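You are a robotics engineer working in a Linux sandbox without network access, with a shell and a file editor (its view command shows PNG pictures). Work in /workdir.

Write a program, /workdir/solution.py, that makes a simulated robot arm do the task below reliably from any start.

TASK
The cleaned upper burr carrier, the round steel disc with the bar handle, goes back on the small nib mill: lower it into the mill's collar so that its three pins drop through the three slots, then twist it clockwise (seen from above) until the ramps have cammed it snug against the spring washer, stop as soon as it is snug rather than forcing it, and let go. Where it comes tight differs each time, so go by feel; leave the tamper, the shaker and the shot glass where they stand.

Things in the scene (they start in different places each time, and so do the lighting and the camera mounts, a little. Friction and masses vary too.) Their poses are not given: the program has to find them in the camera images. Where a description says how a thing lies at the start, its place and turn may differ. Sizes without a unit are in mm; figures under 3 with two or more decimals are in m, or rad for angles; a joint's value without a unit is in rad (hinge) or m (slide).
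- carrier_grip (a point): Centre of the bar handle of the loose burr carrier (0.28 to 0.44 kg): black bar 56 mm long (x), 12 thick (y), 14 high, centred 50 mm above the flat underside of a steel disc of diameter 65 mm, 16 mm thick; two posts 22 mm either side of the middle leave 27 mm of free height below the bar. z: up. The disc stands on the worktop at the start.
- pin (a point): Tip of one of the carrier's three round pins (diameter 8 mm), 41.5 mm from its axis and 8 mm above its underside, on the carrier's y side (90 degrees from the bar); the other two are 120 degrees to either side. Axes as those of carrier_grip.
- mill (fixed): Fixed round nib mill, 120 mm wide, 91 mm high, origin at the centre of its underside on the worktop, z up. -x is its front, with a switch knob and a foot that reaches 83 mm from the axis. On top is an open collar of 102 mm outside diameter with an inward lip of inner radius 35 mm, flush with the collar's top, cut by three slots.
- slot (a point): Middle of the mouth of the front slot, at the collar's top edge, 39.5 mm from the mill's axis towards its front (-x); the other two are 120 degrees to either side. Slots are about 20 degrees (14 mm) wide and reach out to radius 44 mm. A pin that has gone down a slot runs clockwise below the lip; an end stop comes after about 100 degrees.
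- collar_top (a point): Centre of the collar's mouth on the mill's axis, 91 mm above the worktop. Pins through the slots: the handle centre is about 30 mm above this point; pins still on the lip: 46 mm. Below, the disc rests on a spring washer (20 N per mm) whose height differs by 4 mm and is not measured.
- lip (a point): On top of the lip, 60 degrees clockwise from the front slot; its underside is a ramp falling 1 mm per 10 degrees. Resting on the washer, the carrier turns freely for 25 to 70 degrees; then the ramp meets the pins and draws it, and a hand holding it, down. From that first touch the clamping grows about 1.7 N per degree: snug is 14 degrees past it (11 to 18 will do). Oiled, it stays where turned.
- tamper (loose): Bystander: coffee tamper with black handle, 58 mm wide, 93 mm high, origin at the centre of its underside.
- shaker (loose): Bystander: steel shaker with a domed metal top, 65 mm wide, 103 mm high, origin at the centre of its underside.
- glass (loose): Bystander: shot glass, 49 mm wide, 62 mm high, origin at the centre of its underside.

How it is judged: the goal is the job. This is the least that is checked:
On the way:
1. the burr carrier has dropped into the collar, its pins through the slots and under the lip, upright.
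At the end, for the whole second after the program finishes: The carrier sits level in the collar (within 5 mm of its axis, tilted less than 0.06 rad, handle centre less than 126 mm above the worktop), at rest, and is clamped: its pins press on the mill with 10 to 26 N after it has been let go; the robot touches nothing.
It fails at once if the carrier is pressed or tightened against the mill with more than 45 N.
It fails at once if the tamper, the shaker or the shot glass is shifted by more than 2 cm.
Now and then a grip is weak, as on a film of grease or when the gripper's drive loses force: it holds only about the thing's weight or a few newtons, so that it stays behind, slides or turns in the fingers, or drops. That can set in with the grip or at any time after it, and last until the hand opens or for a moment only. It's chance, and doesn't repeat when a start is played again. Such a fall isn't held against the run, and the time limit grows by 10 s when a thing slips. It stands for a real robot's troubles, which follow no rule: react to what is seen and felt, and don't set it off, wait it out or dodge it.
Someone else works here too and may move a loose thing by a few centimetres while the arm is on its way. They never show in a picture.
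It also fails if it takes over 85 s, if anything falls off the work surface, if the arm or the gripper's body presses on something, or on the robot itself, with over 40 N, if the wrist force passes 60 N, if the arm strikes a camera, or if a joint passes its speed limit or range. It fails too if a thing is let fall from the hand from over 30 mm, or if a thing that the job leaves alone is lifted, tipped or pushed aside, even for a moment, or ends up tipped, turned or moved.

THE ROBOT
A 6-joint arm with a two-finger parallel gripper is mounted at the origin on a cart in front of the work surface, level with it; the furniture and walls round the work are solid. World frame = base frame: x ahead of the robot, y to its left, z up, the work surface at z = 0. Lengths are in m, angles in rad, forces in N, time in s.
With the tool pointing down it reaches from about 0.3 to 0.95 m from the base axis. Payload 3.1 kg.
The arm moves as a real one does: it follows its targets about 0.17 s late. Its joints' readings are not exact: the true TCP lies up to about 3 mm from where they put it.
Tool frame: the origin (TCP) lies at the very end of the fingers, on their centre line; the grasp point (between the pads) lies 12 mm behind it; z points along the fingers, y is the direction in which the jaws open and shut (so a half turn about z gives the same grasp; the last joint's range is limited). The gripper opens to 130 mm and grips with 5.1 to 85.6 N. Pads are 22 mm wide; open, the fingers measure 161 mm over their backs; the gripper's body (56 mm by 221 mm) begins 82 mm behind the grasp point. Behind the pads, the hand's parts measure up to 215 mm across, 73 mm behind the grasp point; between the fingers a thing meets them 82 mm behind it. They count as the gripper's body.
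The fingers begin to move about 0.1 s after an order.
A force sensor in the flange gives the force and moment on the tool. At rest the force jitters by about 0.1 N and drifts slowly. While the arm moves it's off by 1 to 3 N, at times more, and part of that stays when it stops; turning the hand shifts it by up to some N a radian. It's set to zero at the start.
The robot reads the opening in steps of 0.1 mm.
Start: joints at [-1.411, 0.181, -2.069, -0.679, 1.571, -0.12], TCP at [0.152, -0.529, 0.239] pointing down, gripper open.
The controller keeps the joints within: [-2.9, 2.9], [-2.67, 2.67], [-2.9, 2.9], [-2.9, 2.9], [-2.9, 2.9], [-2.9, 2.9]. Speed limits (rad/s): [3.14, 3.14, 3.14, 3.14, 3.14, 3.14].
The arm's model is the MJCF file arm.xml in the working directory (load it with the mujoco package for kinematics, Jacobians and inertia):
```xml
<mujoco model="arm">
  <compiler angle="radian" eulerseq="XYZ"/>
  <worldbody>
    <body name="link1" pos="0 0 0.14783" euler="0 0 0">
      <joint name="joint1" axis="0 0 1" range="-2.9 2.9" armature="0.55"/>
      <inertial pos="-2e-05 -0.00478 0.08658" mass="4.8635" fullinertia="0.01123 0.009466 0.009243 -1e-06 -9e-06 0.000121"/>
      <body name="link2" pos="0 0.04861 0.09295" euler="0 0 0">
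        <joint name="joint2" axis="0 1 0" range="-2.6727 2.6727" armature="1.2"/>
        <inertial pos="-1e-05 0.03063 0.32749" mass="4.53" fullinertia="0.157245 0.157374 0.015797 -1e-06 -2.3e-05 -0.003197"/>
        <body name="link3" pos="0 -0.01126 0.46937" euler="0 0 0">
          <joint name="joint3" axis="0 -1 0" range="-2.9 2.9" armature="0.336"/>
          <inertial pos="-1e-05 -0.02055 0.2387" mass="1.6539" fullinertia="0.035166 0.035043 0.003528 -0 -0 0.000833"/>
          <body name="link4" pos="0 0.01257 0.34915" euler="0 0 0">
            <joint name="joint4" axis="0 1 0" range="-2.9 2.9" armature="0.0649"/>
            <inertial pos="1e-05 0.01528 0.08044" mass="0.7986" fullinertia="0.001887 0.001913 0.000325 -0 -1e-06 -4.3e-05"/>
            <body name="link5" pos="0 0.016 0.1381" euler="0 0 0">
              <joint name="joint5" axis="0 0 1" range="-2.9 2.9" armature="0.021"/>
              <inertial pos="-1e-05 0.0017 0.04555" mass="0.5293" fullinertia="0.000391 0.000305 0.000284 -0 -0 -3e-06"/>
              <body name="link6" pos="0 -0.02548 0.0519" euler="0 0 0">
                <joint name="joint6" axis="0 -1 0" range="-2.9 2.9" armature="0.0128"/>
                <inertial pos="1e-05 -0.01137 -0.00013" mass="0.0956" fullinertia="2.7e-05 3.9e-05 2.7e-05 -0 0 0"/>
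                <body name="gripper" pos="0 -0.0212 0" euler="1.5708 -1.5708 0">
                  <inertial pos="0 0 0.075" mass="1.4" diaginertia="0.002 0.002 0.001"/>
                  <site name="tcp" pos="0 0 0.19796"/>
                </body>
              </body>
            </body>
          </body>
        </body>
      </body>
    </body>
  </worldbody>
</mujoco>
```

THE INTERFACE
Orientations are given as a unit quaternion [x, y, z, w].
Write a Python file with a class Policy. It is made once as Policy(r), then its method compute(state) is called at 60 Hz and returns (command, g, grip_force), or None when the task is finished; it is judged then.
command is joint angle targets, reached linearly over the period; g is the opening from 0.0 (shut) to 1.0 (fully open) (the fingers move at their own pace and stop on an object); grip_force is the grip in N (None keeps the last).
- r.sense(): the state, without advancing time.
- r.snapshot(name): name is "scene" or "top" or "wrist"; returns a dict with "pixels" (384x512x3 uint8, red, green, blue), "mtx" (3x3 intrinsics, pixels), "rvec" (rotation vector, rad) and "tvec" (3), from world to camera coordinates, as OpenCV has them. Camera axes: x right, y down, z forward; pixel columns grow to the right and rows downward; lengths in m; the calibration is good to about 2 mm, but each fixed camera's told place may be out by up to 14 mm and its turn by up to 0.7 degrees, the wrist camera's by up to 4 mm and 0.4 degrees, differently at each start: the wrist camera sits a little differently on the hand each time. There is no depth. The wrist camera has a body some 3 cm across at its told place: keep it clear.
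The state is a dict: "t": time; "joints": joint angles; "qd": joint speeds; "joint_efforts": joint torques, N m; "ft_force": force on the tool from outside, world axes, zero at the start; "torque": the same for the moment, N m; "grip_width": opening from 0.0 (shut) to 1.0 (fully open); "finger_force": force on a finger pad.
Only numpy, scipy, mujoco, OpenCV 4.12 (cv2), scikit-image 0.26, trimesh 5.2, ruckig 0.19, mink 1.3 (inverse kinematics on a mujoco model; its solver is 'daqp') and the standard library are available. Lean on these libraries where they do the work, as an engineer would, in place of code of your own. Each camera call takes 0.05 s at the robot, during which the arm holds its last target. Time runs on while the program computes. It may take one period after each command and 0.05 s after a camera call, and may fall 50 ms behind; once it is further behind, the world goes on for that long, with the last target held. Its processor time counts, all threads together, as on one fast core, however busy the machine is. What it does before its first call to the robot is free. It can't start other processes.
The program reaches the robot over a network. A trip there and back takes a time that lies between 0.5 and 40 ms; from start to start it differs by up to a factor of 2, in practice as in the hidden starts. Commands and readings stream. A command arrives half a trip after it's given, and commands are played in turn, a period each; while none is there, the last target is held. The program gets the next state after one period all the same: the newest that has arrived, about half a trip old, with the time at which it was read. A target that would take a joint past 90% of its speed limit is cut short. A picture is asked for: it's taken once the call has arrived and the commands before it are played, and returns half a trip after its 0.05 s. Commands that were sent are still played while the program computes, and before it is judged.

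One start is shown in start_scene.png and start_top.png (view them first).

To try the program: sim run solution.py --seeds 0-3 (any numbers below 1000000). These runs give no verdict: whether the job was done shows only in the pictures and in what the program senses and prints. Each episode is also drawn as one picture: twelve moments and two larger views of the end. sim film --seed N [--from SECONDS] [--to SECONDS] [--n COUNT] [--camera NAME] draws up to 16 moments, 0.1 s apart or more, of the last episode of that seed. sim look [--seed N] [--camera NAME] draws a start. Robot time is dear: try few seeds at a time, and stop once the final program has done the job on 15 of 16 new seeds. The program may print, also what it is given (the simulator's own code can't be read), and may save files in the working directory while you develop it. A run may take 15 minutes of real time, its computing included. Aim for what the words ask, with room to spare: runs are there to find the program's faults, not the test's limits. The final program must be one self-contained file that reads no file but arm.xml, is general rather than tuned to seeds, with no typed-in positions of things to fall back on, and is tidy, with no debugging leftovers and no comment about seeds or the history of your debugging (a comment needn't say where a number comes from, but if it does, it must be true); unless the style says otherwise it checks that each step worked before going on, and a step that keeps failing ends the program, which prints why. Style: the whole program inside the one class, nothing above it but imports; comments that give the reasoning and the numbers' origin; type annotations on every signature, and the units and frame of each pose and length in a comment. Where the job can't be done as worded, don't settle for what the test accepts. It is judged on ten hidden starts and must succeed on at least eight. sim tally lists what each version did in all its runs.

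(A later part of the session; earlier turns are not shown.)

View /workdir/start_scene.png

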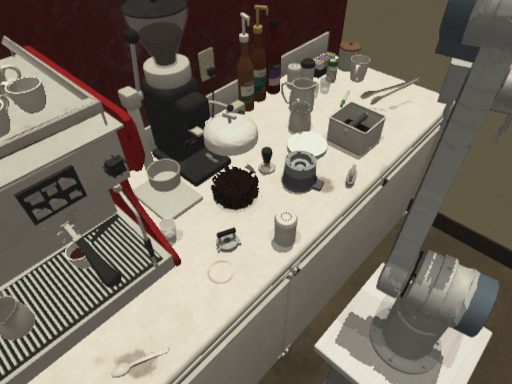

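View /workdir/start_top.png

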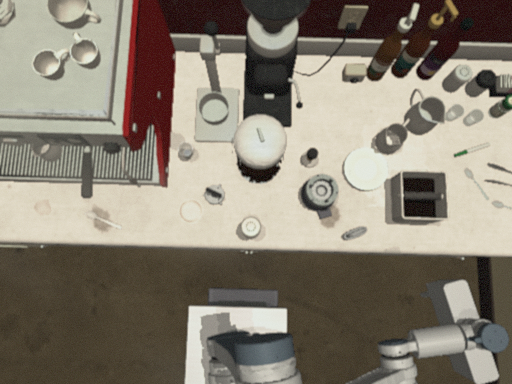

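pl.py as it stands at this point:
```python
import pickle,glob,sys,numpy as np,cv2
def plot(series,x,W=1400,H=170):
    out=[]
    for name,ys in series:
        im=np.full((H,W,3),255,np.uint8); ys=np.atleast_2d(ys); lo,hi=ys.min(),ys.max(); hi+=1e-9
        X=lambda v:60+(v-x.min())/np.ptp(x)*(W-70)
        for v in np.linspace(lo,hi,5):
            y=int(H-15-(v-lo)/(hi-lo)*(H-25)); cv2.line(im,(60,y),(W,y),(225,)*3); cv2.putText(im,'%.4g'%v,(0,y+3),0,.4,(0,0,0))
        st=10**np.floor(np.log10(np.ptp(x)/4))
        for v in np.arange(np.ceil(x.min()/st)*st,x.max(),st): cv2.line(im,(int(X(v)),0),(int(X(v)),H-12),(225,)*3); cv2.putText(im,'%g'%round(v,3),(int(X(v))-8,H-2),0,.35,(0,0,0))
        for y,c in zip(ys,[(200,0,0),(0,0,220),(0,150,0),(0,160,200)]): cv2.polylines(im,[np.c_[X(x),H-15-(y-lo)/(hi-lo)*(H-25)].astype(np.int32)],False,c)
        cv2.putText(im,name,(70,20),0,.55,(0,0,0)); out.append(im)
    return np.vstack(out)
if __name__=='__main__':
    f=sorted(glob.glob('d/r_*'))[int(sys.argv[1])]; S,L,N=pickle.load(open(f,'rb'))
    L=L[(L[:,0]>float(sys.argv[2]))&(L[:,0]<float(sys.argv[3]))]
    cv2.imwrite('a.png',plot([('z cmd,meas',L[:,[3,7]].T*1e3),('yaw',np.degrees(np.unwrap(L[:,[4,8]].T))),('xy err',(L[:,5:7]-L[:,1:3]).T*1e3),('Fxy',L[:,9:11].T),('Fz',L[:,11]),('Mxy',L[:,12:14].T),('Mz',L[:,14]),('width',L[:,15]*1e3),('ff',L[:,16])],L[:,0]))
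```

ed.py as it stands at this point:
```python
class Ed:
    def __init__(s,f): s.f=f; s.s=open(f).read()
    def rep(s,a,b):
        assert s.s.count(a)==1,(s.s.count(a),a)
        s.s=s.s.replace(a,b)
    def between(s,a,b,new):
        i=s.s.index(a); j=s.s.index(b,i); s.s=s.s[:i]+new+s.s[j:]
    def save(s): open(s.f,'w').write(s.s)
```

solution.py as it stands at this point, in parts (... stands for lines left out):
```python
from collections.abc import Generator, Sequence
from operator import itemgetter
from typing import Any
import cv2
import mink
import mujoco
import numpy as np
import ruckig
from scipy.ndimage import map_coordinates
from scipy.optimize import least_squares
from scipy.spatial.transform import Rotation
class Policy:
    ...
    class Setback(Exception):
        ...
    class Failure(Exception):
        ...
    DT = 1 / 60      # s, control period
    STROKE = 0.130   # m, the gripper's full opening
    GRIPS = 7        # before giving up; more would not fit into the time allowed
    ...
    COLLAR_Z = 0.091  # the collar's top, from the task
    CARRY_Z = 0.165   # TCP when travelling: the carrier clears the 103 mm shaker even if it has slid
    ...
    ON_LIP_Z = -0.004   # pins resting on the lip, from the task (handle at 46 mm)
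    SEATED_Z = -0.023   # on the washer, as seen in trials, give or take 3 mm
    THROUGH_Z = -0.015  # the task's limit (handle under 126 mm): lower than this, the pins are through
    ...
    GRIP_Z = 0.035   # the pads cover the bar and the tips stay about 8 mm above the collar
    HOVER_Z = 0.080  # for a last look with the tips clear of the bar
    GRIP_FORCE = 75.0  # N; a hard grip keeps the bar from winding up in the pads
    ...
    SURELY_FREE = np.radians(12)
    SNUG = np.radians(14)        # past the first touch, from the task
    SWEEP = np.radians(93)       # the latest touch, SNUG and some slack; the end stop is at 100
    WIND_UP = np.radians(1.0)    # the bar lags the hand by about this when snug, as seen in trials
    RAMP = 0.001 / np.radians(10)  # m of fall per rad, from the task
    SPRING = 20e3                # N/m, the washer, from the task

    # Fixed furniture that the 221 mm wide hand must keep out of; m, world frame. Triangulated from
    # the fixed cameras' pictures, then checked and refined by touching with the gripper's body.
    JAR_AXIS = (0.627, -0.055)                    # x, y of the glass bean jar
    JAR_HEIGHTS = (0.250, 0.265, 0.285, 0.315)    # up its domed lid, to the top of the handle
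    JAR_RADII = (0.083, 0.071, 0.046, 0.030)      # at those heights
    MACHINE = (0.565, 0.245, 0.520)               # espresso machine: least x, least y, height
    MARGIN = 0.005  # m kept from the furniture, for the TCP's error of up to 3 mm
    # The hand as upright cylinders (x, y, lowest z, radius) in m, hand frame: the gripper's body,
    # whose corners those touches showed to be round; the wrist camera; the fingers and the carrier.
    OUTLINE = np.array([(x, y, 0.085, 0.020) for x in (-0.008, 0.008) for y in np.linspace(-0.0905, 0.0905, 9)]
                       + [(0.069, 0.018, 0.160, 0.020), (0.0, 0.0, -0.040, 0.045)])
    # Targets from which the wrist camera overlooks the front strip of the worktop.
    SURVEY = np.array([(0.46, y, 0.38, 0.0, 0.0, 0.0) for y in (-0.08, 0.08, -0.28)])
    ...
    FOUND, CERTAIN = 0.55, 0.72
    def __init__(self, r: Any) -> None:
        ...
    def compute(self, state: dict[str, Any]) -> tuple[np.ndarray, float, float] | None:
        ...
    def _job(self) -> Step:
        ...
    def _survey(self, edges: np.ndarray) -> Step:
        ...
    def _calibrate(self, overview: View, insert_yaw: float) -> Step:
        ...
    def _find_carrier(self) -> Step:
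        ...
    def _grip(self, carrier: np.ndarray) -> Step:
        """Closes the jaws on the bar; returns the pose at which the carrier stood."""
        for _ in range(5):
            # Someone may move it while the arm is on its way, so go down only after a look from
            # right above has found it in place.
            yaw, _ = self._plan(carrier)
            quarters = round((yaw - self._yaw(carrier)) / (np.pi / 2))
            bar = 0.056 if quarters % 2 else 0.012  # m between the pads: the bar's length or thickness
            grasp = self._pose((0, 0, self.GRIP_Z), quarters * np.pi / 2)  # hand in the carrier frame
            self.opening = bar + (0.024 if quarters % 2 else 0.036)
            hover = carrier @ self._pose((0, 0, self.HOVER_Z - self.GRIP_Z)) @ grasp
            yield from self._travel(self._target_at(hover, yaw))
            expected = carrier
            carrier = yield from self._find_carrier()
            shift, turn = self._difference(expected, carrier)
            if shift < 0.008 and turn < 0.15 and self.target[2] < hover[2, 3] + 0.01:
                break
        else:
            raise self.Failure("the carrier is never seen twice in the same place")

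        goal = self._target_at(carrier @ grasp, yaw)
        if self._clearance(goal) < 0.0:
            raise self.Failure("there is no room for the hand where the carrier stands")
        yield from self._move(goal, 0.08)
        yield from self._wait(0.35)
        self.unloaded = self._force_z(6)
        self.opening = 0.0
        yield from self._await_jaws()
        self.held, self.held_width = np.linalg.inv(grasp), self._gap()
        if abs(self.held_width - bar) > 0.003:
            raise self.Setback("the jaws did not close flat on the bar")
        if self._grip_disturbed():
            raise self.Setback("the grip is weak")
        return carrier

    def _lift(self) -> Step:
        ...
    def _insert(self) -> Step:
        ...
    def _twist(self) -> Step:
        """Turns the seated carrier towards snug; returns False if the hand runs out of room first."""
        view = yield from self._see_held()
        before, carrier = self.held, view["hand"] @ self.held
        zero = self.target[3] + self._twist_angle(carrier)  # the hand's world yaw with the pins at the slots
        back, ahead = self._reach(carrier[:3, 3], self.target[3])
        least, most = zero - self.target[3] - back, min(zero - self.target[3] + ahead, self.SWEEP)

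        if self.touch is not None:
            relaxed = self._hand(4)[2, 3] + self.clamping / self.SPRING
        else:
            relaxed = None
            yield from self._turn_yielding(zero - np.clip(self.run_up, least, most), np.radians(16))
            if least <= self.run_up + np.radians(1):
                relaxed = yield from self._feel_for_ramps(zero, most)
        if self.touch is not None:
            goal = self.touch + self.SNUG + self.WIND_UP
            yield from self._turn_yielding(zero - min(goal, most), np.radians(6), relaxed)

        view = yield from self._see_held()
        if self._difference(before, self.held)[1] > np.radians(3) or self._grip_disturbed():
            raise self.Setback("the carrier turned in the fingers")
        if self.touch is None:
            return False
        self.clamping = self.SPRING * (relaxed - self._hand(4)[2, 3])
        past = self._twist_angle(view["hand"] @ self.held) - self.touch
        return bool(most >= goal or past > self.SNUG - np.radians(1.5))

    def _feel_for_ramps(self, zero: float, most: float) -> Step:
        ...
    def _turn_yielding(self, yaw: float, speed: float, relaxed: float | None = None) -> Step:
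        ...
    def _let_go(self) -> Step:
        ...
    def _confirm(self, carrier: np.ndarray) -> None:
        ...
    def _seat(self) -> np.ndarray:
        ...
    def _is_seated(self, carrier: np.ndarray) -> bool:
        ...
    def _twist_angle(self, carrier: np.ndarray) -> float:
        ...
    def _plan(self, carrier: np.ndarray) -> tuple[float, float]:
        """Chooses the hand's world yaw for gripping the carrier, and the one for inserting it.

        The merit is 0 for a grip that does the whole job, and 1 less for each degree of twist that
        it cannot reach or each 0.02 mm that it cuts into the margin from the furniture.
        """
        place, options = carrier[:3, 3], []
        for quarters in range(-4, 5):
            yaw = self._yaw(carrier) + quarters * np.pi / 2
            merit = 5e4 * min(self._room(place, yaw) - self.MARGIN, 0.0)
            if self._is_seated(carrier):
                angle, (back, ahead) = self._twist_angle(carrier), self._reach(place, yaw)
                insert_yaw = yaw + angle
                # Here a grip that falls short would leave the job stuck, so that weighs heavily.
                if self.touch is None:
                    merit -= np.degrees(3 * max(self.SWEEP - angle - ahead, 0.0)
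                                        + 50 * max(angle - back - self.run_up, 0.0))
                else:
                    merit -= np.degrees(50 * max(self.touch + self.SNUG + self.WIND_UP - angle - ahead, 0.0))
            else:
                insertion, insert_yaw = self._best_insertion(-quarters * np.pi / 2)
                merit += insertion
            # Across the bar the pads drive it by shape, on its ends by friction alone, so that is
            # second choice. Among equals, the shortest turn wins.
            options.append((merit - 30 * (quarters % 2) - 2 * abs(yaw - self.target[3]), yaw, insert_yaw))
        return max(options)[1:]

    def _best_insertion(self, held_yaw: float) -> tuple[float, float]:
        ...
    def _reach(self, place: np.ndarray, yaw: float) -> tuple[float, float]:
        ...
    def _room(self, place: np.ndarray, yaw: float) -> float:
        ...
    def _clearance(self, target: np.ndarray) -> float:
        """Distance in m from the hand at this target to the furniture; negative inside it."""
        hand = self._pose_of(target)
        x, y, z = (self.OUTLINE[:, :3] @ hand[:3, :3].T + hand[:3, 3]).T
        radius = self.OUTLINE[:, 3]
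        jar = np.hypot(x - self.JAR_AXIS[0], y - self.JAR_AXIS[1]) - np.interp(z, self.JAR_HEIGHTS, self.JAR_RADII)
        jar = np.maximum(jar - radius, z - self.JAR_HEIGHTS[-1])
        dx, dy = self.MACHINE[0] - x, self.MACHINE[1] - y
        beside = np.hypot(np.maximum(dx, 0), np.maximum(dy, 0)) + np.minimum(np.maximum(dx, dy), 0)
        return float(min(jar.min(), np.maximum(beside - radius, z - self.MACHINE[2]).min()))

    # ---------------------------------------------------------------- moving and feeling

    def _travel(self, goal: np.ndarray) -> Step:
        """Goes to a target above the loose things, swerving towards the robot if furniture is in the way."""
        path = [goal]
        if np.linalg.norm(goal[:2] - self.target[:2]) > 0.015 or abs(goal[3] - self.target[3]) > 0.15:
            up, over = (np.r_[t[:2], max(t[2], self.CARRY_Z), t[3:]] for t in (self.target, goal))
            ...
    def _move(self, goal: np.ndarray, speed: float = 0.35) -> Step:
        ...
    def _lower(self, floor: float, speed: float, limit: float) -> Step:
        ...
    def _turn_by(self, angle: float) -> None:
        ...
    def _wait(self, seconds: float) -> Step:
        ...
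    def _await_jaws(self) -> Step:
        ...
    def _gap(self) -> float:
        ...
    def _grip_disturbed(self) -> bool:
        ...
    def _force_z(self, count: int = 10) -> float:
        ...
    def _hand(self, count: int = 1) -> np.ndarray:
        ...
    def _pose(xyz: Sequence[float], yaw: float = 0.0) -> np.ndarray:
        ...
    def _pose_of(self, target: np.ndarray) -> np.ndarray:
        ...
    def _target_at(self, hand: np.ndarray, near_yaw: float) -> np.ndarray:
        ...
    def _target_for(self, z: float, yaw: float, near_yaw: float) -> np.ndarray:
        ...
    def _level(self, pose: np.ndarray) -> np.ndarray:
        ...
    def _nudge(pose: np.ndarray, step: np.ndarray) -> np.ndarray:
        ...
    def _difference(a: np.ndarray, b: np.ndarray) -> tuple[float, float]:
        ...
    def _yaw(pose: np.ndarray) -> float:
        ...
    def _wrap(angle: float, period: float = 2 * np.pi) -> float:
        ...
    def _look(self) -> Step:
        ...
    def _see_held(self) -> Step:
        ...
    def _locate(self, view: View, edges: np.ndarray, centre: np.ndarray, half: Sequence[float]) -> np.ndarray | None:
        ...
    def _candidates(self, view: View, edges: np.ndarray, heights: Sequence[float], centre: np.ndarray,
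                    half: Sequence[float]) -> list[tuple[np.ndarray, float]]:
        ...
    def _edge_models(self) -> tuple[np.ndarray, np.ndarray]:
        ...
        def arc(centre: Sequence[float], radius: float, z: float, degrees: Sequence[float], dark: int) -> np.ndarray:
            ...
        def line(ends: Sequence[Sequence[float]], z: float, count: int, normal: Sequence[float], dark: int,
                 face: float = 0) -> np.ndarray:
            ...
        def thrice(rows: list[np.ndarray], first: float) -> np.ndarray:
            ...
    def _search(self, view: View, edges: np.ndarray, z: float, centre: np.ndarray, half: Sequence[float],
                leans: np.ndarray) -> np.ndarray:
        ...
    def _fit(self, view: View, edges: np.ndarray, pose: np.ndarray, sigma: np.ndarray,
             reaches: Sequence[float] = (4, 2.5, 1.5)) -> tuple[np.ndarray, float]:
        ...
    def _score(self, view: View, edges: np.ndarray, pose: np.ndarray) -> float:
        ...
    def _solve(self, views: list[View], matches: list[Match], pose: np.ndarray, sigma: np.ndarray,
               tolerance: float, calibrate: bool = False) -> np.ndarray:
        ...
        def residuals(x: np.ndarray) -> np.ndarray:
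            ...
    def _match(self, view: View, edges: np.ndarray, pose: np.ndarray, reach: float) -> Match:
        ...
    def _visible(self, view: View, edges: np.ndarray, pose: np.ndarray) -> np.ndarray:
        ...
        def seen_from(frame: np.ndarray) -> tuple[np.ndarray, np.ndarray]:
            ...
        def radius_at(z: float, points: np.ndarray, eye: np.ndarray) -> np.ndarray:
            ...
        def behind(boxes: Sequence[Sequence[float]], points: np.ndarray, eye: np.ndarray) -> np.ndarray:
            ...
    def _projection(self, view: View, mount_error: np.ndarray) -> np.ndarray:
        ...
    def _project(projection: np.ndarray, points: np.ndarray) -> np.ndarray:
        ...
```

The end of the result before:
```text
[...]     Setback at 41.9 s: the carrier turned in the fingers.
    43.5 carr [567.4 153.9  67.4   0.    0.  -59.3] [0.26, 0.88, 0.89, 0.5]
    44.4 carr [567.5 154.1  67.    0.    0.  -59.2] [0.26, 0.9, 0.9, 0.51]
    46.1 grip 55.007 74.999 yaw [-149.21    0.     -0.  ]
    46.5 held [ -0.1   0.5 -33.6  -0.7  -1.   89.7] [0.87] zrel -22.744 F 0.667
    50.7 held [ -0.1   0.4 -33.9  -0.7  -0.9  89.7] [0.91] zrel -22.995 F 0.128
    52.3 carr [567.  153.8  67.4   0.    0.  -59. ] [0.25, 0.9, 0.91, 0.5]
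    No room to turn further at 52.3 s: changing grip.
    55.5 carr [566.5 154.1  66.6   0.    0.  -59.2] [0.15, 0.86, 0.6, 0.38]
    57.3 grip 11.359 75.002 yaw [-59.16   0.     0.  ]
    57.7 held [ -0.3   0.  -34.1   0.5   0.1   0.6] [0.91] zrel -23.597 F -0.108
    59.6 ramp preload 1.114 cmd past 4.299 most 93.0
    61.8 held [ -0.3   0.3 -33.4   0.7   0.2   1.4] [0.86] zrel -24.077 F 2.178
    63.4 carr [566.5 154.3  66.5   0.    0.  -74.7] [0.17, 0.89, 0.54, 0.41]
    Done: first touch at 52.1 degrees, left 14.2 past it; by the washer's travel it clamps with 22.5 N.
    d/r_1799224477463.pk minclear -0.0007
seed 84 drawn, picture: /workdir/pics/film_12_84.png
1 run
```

```bash
cd /workdir; sim film --seed 15 --from 7.5 --to 9.3 --n 8 --camera scene; python pl.py -1 36.5 51.5; ls pics | tail -3
```

View /workdir/pics/film_11_15.png

View /workdir/a.png

```text
picture: /workdir/pics/part_0_15.png
look_98.png
look_99.png
part_0_15.png
```

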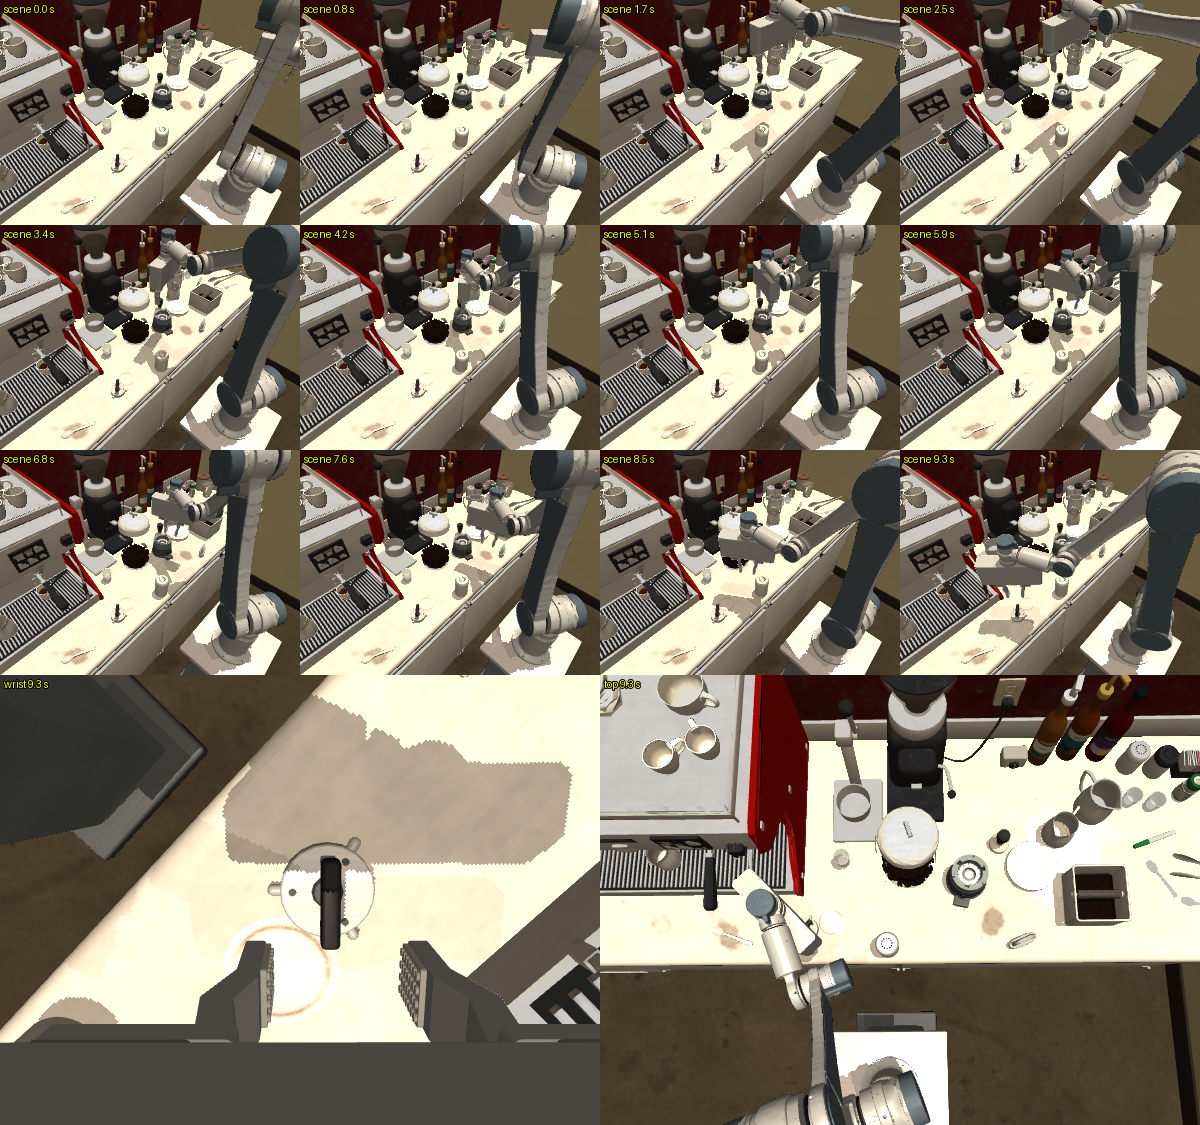

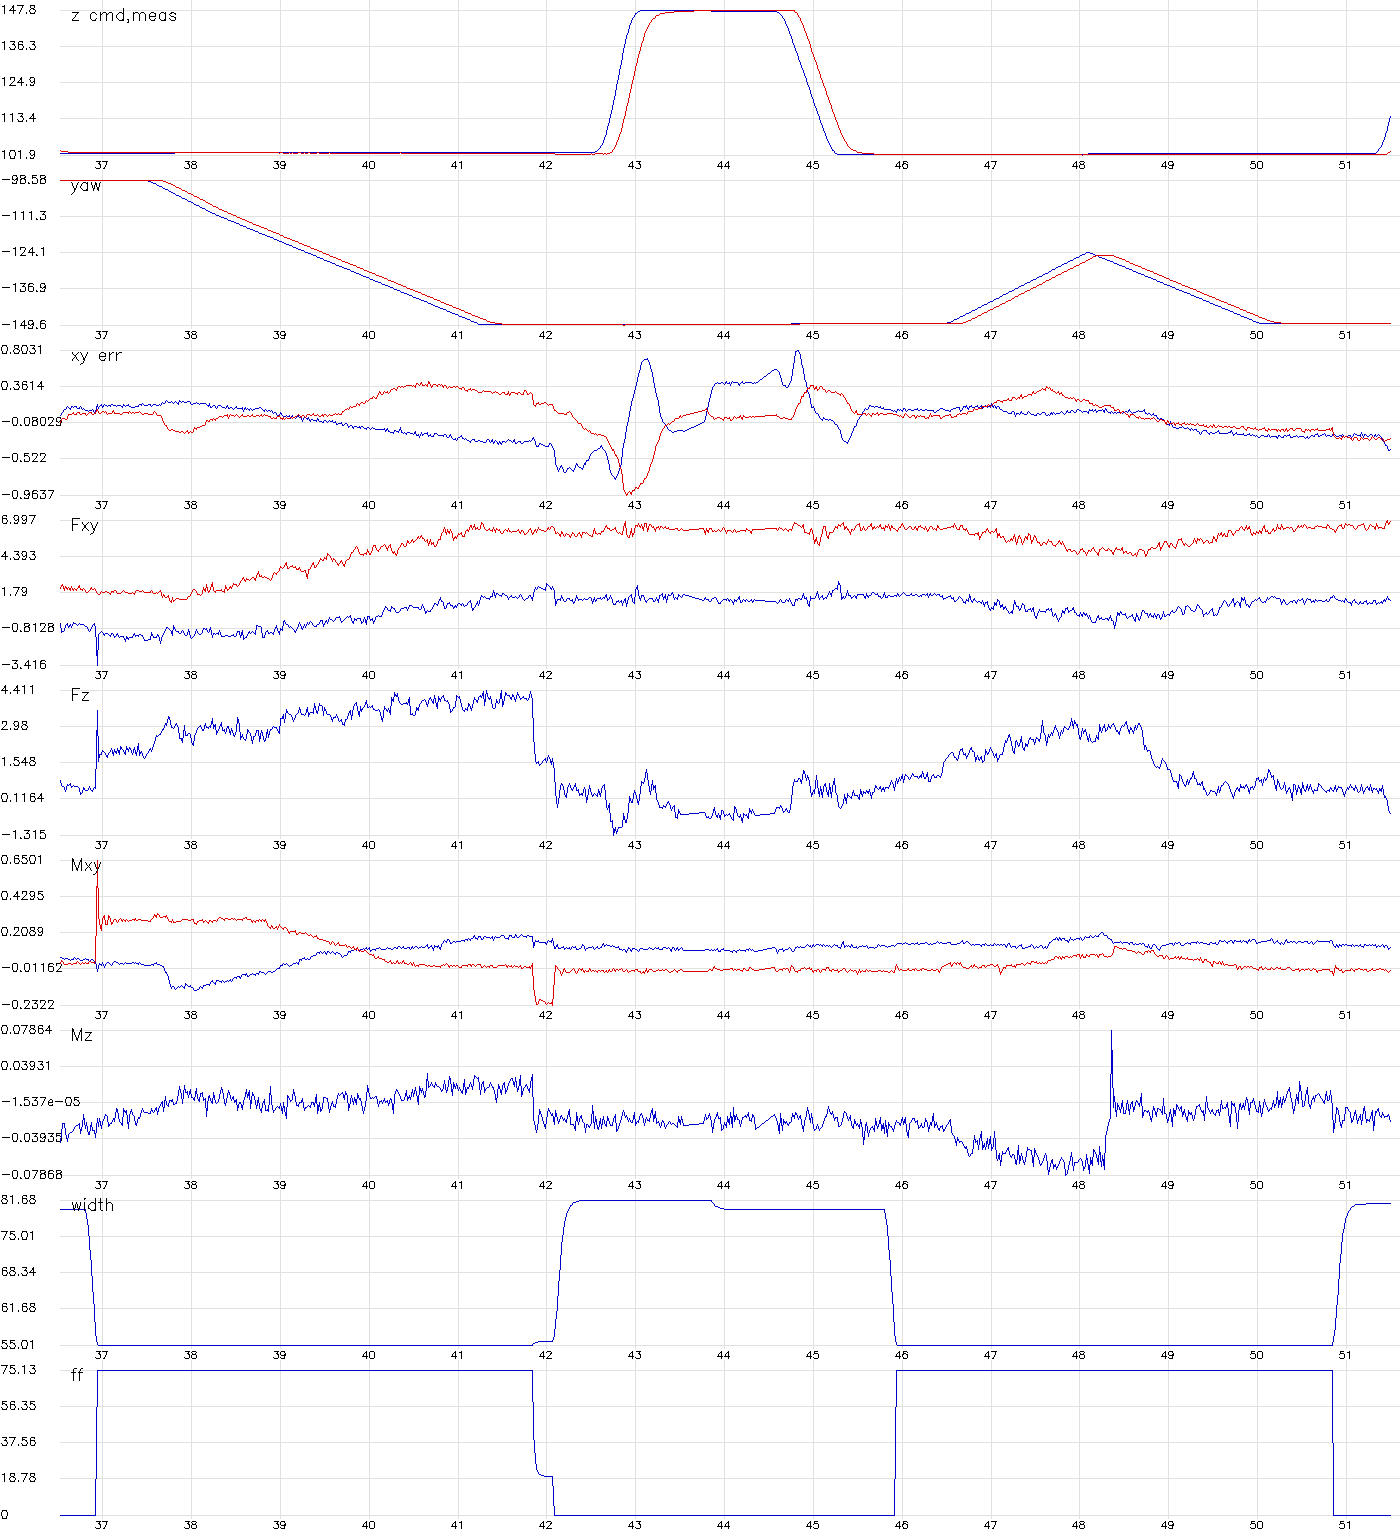

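```bash
cd /workdir; cat base.py > probe4.py; cat >> probe4.py <<'E'
class Policy(Base):
    def main(s):
        s.g=1.
        yield from s.move((.36,-.2,.35,0))
        for x in [(.36,.22,.42,2.9),(.36,.36,.42,3.0),(.36,.30,.56,3.0),(.40,.33,.60,0.)]:
            yield from s.move(x); yield from s.wait(.5); s.snap()
        s.snap('scene')
        pickle.dump(s.shots,open('d/p4.pk','wb'))
E
sim run probe4.py --seeds 0; python -c "
import cv2,numpy as np,pickle
S=pickle.load(open('d/p4.pk','rb')); ims=[cv2.resize(c['pixels'][...,::-1],None,fx=1.5,fy=1.5) for c in S[:4]]
cv2.imwrite('a.png',np.vstack([np.hstack(ims[:2]),np.hstack(ims[2:])]))"
```

View /workdir/a.png

```text
seed 0: ran (12.79 s)
  peaks (forces smoothed over 0.04 s; joint_speed as a share of its limit): {'wrist_N': 2.09, 'joint_speed': 0.48}
seed 0 drawn, picture: /workdir/pics/film_13_0.png
1 run
```

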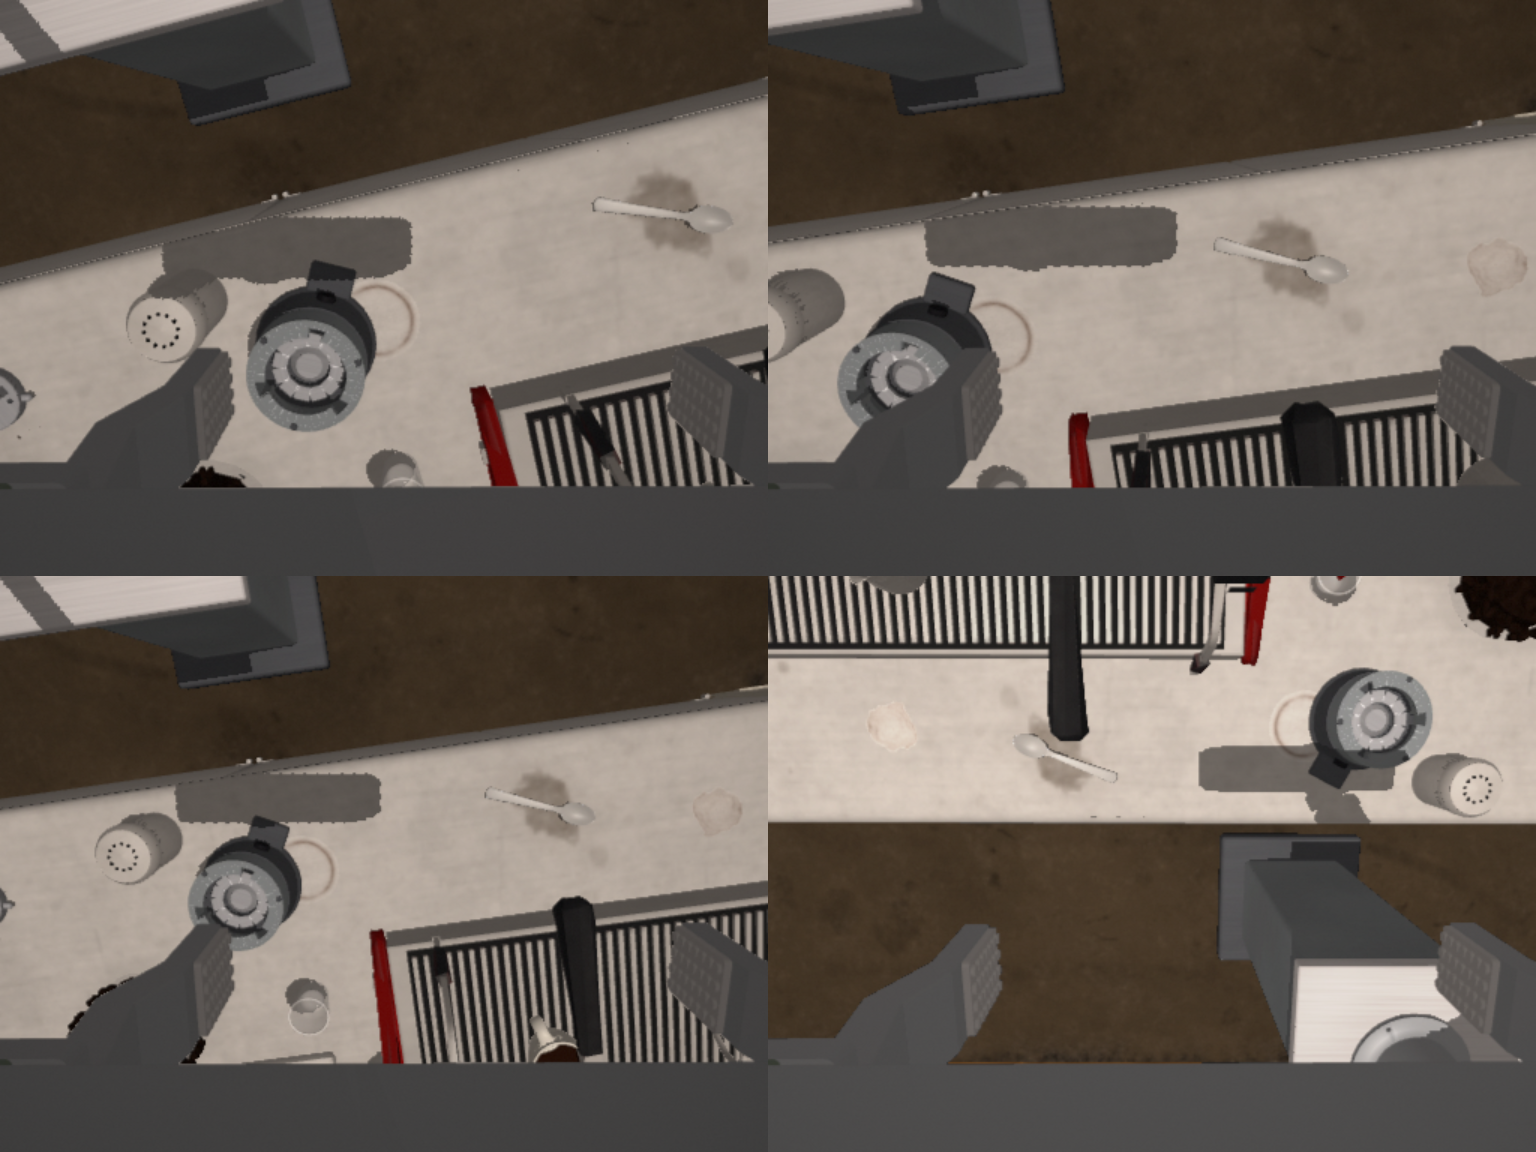

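```bash
cd /workdir; python - <<'E'
import cv2,numpy as np,pickle
S=pickle.load(open('d/p4.pk','rb'))
def P(c): return c['mtx']@np.c_[cv2.Rodrigues(np.array(c['rvec']))[0],np.ravel(c['tvec'])]
def tri(obs):
    A=[]
    for k,(u,v) in obs.items():
        if k<4: u=(u-768*(k%2))/1.5; v=(v-576*(k//2))/1.5
        p=P(S[k]); A+=[u*p[2]-p[0],v*p[2]-p[1]]
    X=np.linalg.svd(np.array(A))[2][-1]; return (X[:3]/X[3]).round(3)
print('wand tip',tri({0:(569,396),1:(1143,435),2:(436,938),3:(1196,670)}))
print('sleeve top',tri({0:(607,457),2:(442,976),3:(1204,660),4:(60+318/4,960/4)}))
print('bend',tri({3:(1212,640),4:(60+272/4,850/4)}))
print('pivot',tri({3:(1222,588),4:(60+180/4,745/4)}))
print('porta end',tri({1:(1308,405),2:(574,900),3:(1070,738)}))
print('side corner',tri({0:(479,387),1:(1079,415),2:(377,931),3:(1249,662)}))
E
```

```text
wand tip [0.509 0.308 0.154]
sleeve top [0.512 0.307 0.234]
bend [0.517 0.306 0.311]
pivot [0.54  0.311 0.379]
porta end [0.449 0.416 0.269]
side corner [0.522 0.247 0.073]
```

```bash
cd /workdir; python - <<'E'
from ed import Ed
e=Ed('solution.py')
e.rep('''    MACHINE = (0.565, 0.245, 0.520)               # espresso machine: least x, least y, height
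''','''    # The espresso machine fills all beyond these corners (least x, least y): its body, its steam
    # wand and its portafilter's handle.
    MACHINE_CORNERS = np.array([(0.565, 0.245), (0.495, 0.291), (0.435, 0.395)])
''')
e.rep('''Triangulated from
    # the fixed cameras' pictures, then checked and refined by touching with the gripper's body.''','''Triangulated from
    # pictures; the jar's outline was then refined by touching it with the gripper's body.''')
e.between("        dx, dy = self.MACHINE[0]","    # ---------------------------------------------------------------- moving",'''        dx, dy = self.MACHINE_CORNERS[:, :1] - x, self.MACHINE_CORNERS[:, 1:] - y
        machine = np.hypot(np.maximum(dx, 0), np.maximum(dy, 0)) + np.minimum(np.maximum(dx, dy), 0) - radius
        return float(min(jar.min(), machine.min()))

''')
e.rep('''            merit = 5e4 * min(self._room(place, yaw) - self.MARGIN, 0.0)
            if self._is_seated(carrier):
''','''            # The flat pads swing a loose bar into line as they close, so where room is short they
            # may come down across it askew.
            skews = (0,) if quarters % 2 or self._is_seated(carrier) else range(-30, 31, 5)  # degrees
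            merit, yaw = max((5e4 * min(self._room(place, yaw + np.radians(skew)) - self.MARGIN, 0.0) - 3 * abs(skew),
                              yaw + np.radians(skew)) for skew in skews)
            if merit == -np.inf:
                continue
            if self._is_seated(carrier):
''')
e.rep('''            grasp = self._pose((0, 0, self.GRIP_Z), quarters * np.pi / 2)  # hand in the carrier frame
''','''            grasp = self._pose((0, 0, self.GRIP_Z), yaw - self._yaw(carrier))  # hand in the carrier frame
''')
e.rep("        self.held, self.held_width = np.linalg.inv(grasp), self._gap()\n","        self.held, self.held_width = self._pose((0, 0, -self.GRIP_Z), -quarters * np.pi / 2), self._gap()\n")
e.rep("> np.radians(3) or self._grip_disturbed():","> np.radians(3):")
e.save()
E
cat solution.py devtail.py > dev.py; sim run dev.py --seeds 15; sim run dev.py --seeds 80;sim run dev.py --seeds 73
```

```text
seed 15: ran (39.09 s, 0.47 s of it while the program computed)
  peaks (forces smoothed over 0.04 s; joint_speed as a share of its limit): {'wrist_N': 8.94, 'joint_speed': 0.53}
  printed:
    2.2 mill [ 576.2 -221.9   91.     0.     0.   -14.5] [0.86]
    2.2 carr [433.7 244.8   5.4   0.    0.  135. ] [0.83]
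    4.1 mill [ 577.2 -222.2   94.9    0.     0.   -14.4] [0.9]
    5.9 mill [ 576.  -227.6   94.7    0.     0.   -14.2] [0.82]
    5.9 calib [ 580.5 -225.7   92.1    0.     0.   -13.9] [ 3.37  1.6   2.91 10.39  5.06 -8.18 -2.67]
    10.0 carr [435.7 237.8   0.4   0.    0.  135. ] [0.96]
    15.8 carr [435.6 237.9   0.3   0.    0.  135.2] [0.9]
    17.4 grip 55.135 75.0 yaw [-134.78    0.      0.  ]
    18.2 held [ -0.7   0.2 -35.2   0.7   0.5 -90.3] [0.87] zrel -80.367 F -4.696
    22.4 held [ -0.9   0.  -36.7   0.9   0.2 -90.3] [0.86] zrel 36.477 F -4.421
    28.7 held [ -1.2  -0.2 -36.9   0.9   0.  -90.1] [0.97] zrel -25.058 F -0.773
    29.2 held [ -1.2  -0.2 -36.9   0.8   0.  -90.2] [0.97] zrel -25.018 F -0.871
    34.4 ramp preload 8.6 cmd past 8.149 most 85.45
    35.9 held [ -1.2  -0.1 -36.9   0.8   0.1 -90.1] [0.95] zrel -26.224 F -2.373
    37.5 carr [ 579.7 -224.6   65.6    0.     0.   121.1] [0.32, 0.9, 0.9, 0.6]
    Done: first touch at 60.8 degrees, left 14.2 past it; by the washer's travel it clamps with 20.6 N.
    d/r_1799224818530.pk minclear -0.0121
seed 15 drawn, picture: /workdir/pics/film_14_15.png
1 run
seed 80: ran (55.85 s, 1.09 s of it while the program computed)
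  peaks (forces smoothed over 0.04 s; joint_speed as a share of its limit): {'wrist_N': 5.38, 'joint_speed': 0.49}; upsets: ['carrier was moved 27 mm at 7.5 s']
  printed:
    2.2 mill [453.9 -80.9  93.2   0.    0.    4.8] [0.85]
    2.2 carr [449.9 175.2  -0.2   0.    0.    3.9] [0.78]
    4.3 mill [457.8 -82.3  93.    0.    0.    4.9] [0.87]
    6.1 mill [452.9 -81.9  93.1   0.    0.    5. ] [0.89]
    6.1 calib [455.  -85.5  91.4   0.    0.    4.9] [ 3.56  1.8   1.42  6.81  2.38 -0.05  0.44]
    10.2 carr [453.2 194.1  -0.6   0.    0.    3.6] [0.87]
    15.2 carr [452.4 193.9  -0.3   0.    0.    3.6] [0.91]
    16.9 grip 11.486 75.003 yaw [ 3.58 -0.    0.  ]
    17.7 held [  0.1   0.1 -34.2   0.3  -0.1   0.1] [0.92] zrel -79.244 F -4.134
    22.1 held [ -0.1  -0.  -36.1   0.3  -0.3   0.2] [0.89] zrel 36.413 F -3.258
    28.2 held [  0.2  -0.1 -35.6   0.3  -0.6   0.4] [0.96] zrel -23.78 F -0.042
    28.7 held [  0.3  -0.1 -35.6   0.3  -0.6   0.4] [0.96] zrel -23.831 F -0.117
    31.6 held [  0.3   0.1 -35.    0.4  -0.4   0.4] [0.97] zrel -23.458 F 4.355
    33.2 carr [ 454.7  -85.6   66.7    0.     0.  -175.2] [0.22, 0.91, 0.5, 0.56]
    No room to turn further at 33.2 s: changing grip.
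    37.9 carr [ 453.5  -85.8   66.3    0.     0.  -174.9] [0.15, 0.88, 0.88, 0.4]
    39.5 grip 11.359 74.992 yaw [ 5.14 -0.    0.  ]
    40.0 held [   0.2   -0.1  -34.1   -0.2   -0.2 -180. ] [0.93] zrel -24.176 F 0.645
    Setback at 41.4 s: the grip gave way while turning.
    43.0 carr [ 453.4  -85.7   66.7    0.     0.  -171.8] [0.2, 0.87, 0.56, 0.52]
    43.8 carr [ 453.3  -85.8   66.3    0.     0.  -172. ] [0.23, 0.92, 0.92, 0.38]
    45.6 grip 11.359 74.995 yaw [ 8.02  0.   -0.  ]
    46.0 held [   0.4    0.1  -34.2   -0.4   -0.1 -179.8] [0.96] zrel -24.168 F 0.431
    50.8 ramp preload 3.024 cmd past 6.131 most 77.738
    52.7 held [   0.5   -0.1  -33.5    0.1   -0.1 -179.3] [0.91] zrel -24.609 F 2.314
    54.3 carr [453.6 -85.2  65.5   0.    0.  145.4] [0.2, 0.85, 0.84, 0.45]
    Done: first touch at 55.7 degrees, left 13.8 past it; by the washer's travel it clamps with 22.2 N.
    d/r_1799224928917.pk minclear 0.0111
seed 80 drawn, picture: /workdir/pics/film_15_80.png
1 run
seed 73: ran (44.7 s, 2.51 s of it while the program computed)
  peaks (forces smoothed over 0.04 s; joint_speed as a share of its limit): {'wrist_N': 5.6, 'joint_speed': 0.64}
  printed:
    2.2 mill [ 490.4 -157.8   90.8    0.     0.    27.2] [0.95]
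    2.2 carr None [0.29, 0.26, 0.39, 0.31, 0.29]
    3.7 carr None [0.26, 0.23, 0.39, 0.35, 0.3]
    6.0 carr [428.7 261.8  -1.    0.    0.   72.1] [0.85]
    8.0 mill [ 492.5 -158.7   92.4    0.     0.    27.2] [0.92]
    9.8 mill [ 489.3 -158.4   92.4    0.     0.    27.2] [0.9]
    9.8 calib [ 490.6 -160.9   91.5    0.     0.    27.3] [ 1.35  2.62  1.75  5.54  4.35 -1.66 -2.35]
    13.5 carr [427.6 255.6   0.1   0.    0.   72.1] [0.88]
    15.1 grip 11.486 74.996 yaw [-107.91   -0.      0.  ]
    15.9 held [ -0.8  -0.3 -35.6  -0.1   1.  179.9] [0.97] zrel -80.268 F -4.921
    19.7 held [  -1.2   -0.3  -36.4   -0.4    0.8 -179.7] [0.86] zrel 37.977 F -4.512
    26.1 held [  -1.3   -0.2  -36.6   -0.3    0.7 -179.9] [0.96] zrel -24.986 F -0.878
    26.5 held [  -1.3   -0.2  -36.6   -0.3    0.7 -179.9] [0.96] zrel -25.011 F -0.752
    31.9 ramp preload 2.892 cmd past 6.095 most 70.781
    32.3 held [  -1.4   -0.2  -37.1   -0.5    0.7 -179.6] [0.94] zrel -26.147 F 1.139
    33.9 carr [ 490.2 -160.4   65.5    0.     0.   166.6] [0.18, 0.91, 0.83, 0.52]
    No room to turn further at 33.9 s: changing grip.
    37.5 carr [ 490.8 -160.4   66.2    0.     0.   166.9] [0.27, 0.95, 0.96, 0.36]
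    39.2 grip 55.007 75.0 yaw [-103.12   -0.     -0.  ]
    39.6 held [ -0.8  -0.  -34.6   0.6   0.8 -90.2] [0.98] zrel -24.737 F 1.138
    41.6 held [ -0.7  -0.2 -35.6   1.2   0.6 -89.7] [0.95] zrel -26.408 F 1.837
    43.2 carr [ 490.4 -159.7   64.9    0.     0.   158.4] [0.34, 0.9, 0.74, 0.38]
    Done: first touch at 64.7 degrees, left 14.2 past it; by the washer's travel it clamps with 23.0 N.
    d/r_1799225092265.pk minclear 0.0035
seed 73 drawn, picture: /workdir/pics/film_16_73.png
1 run
```

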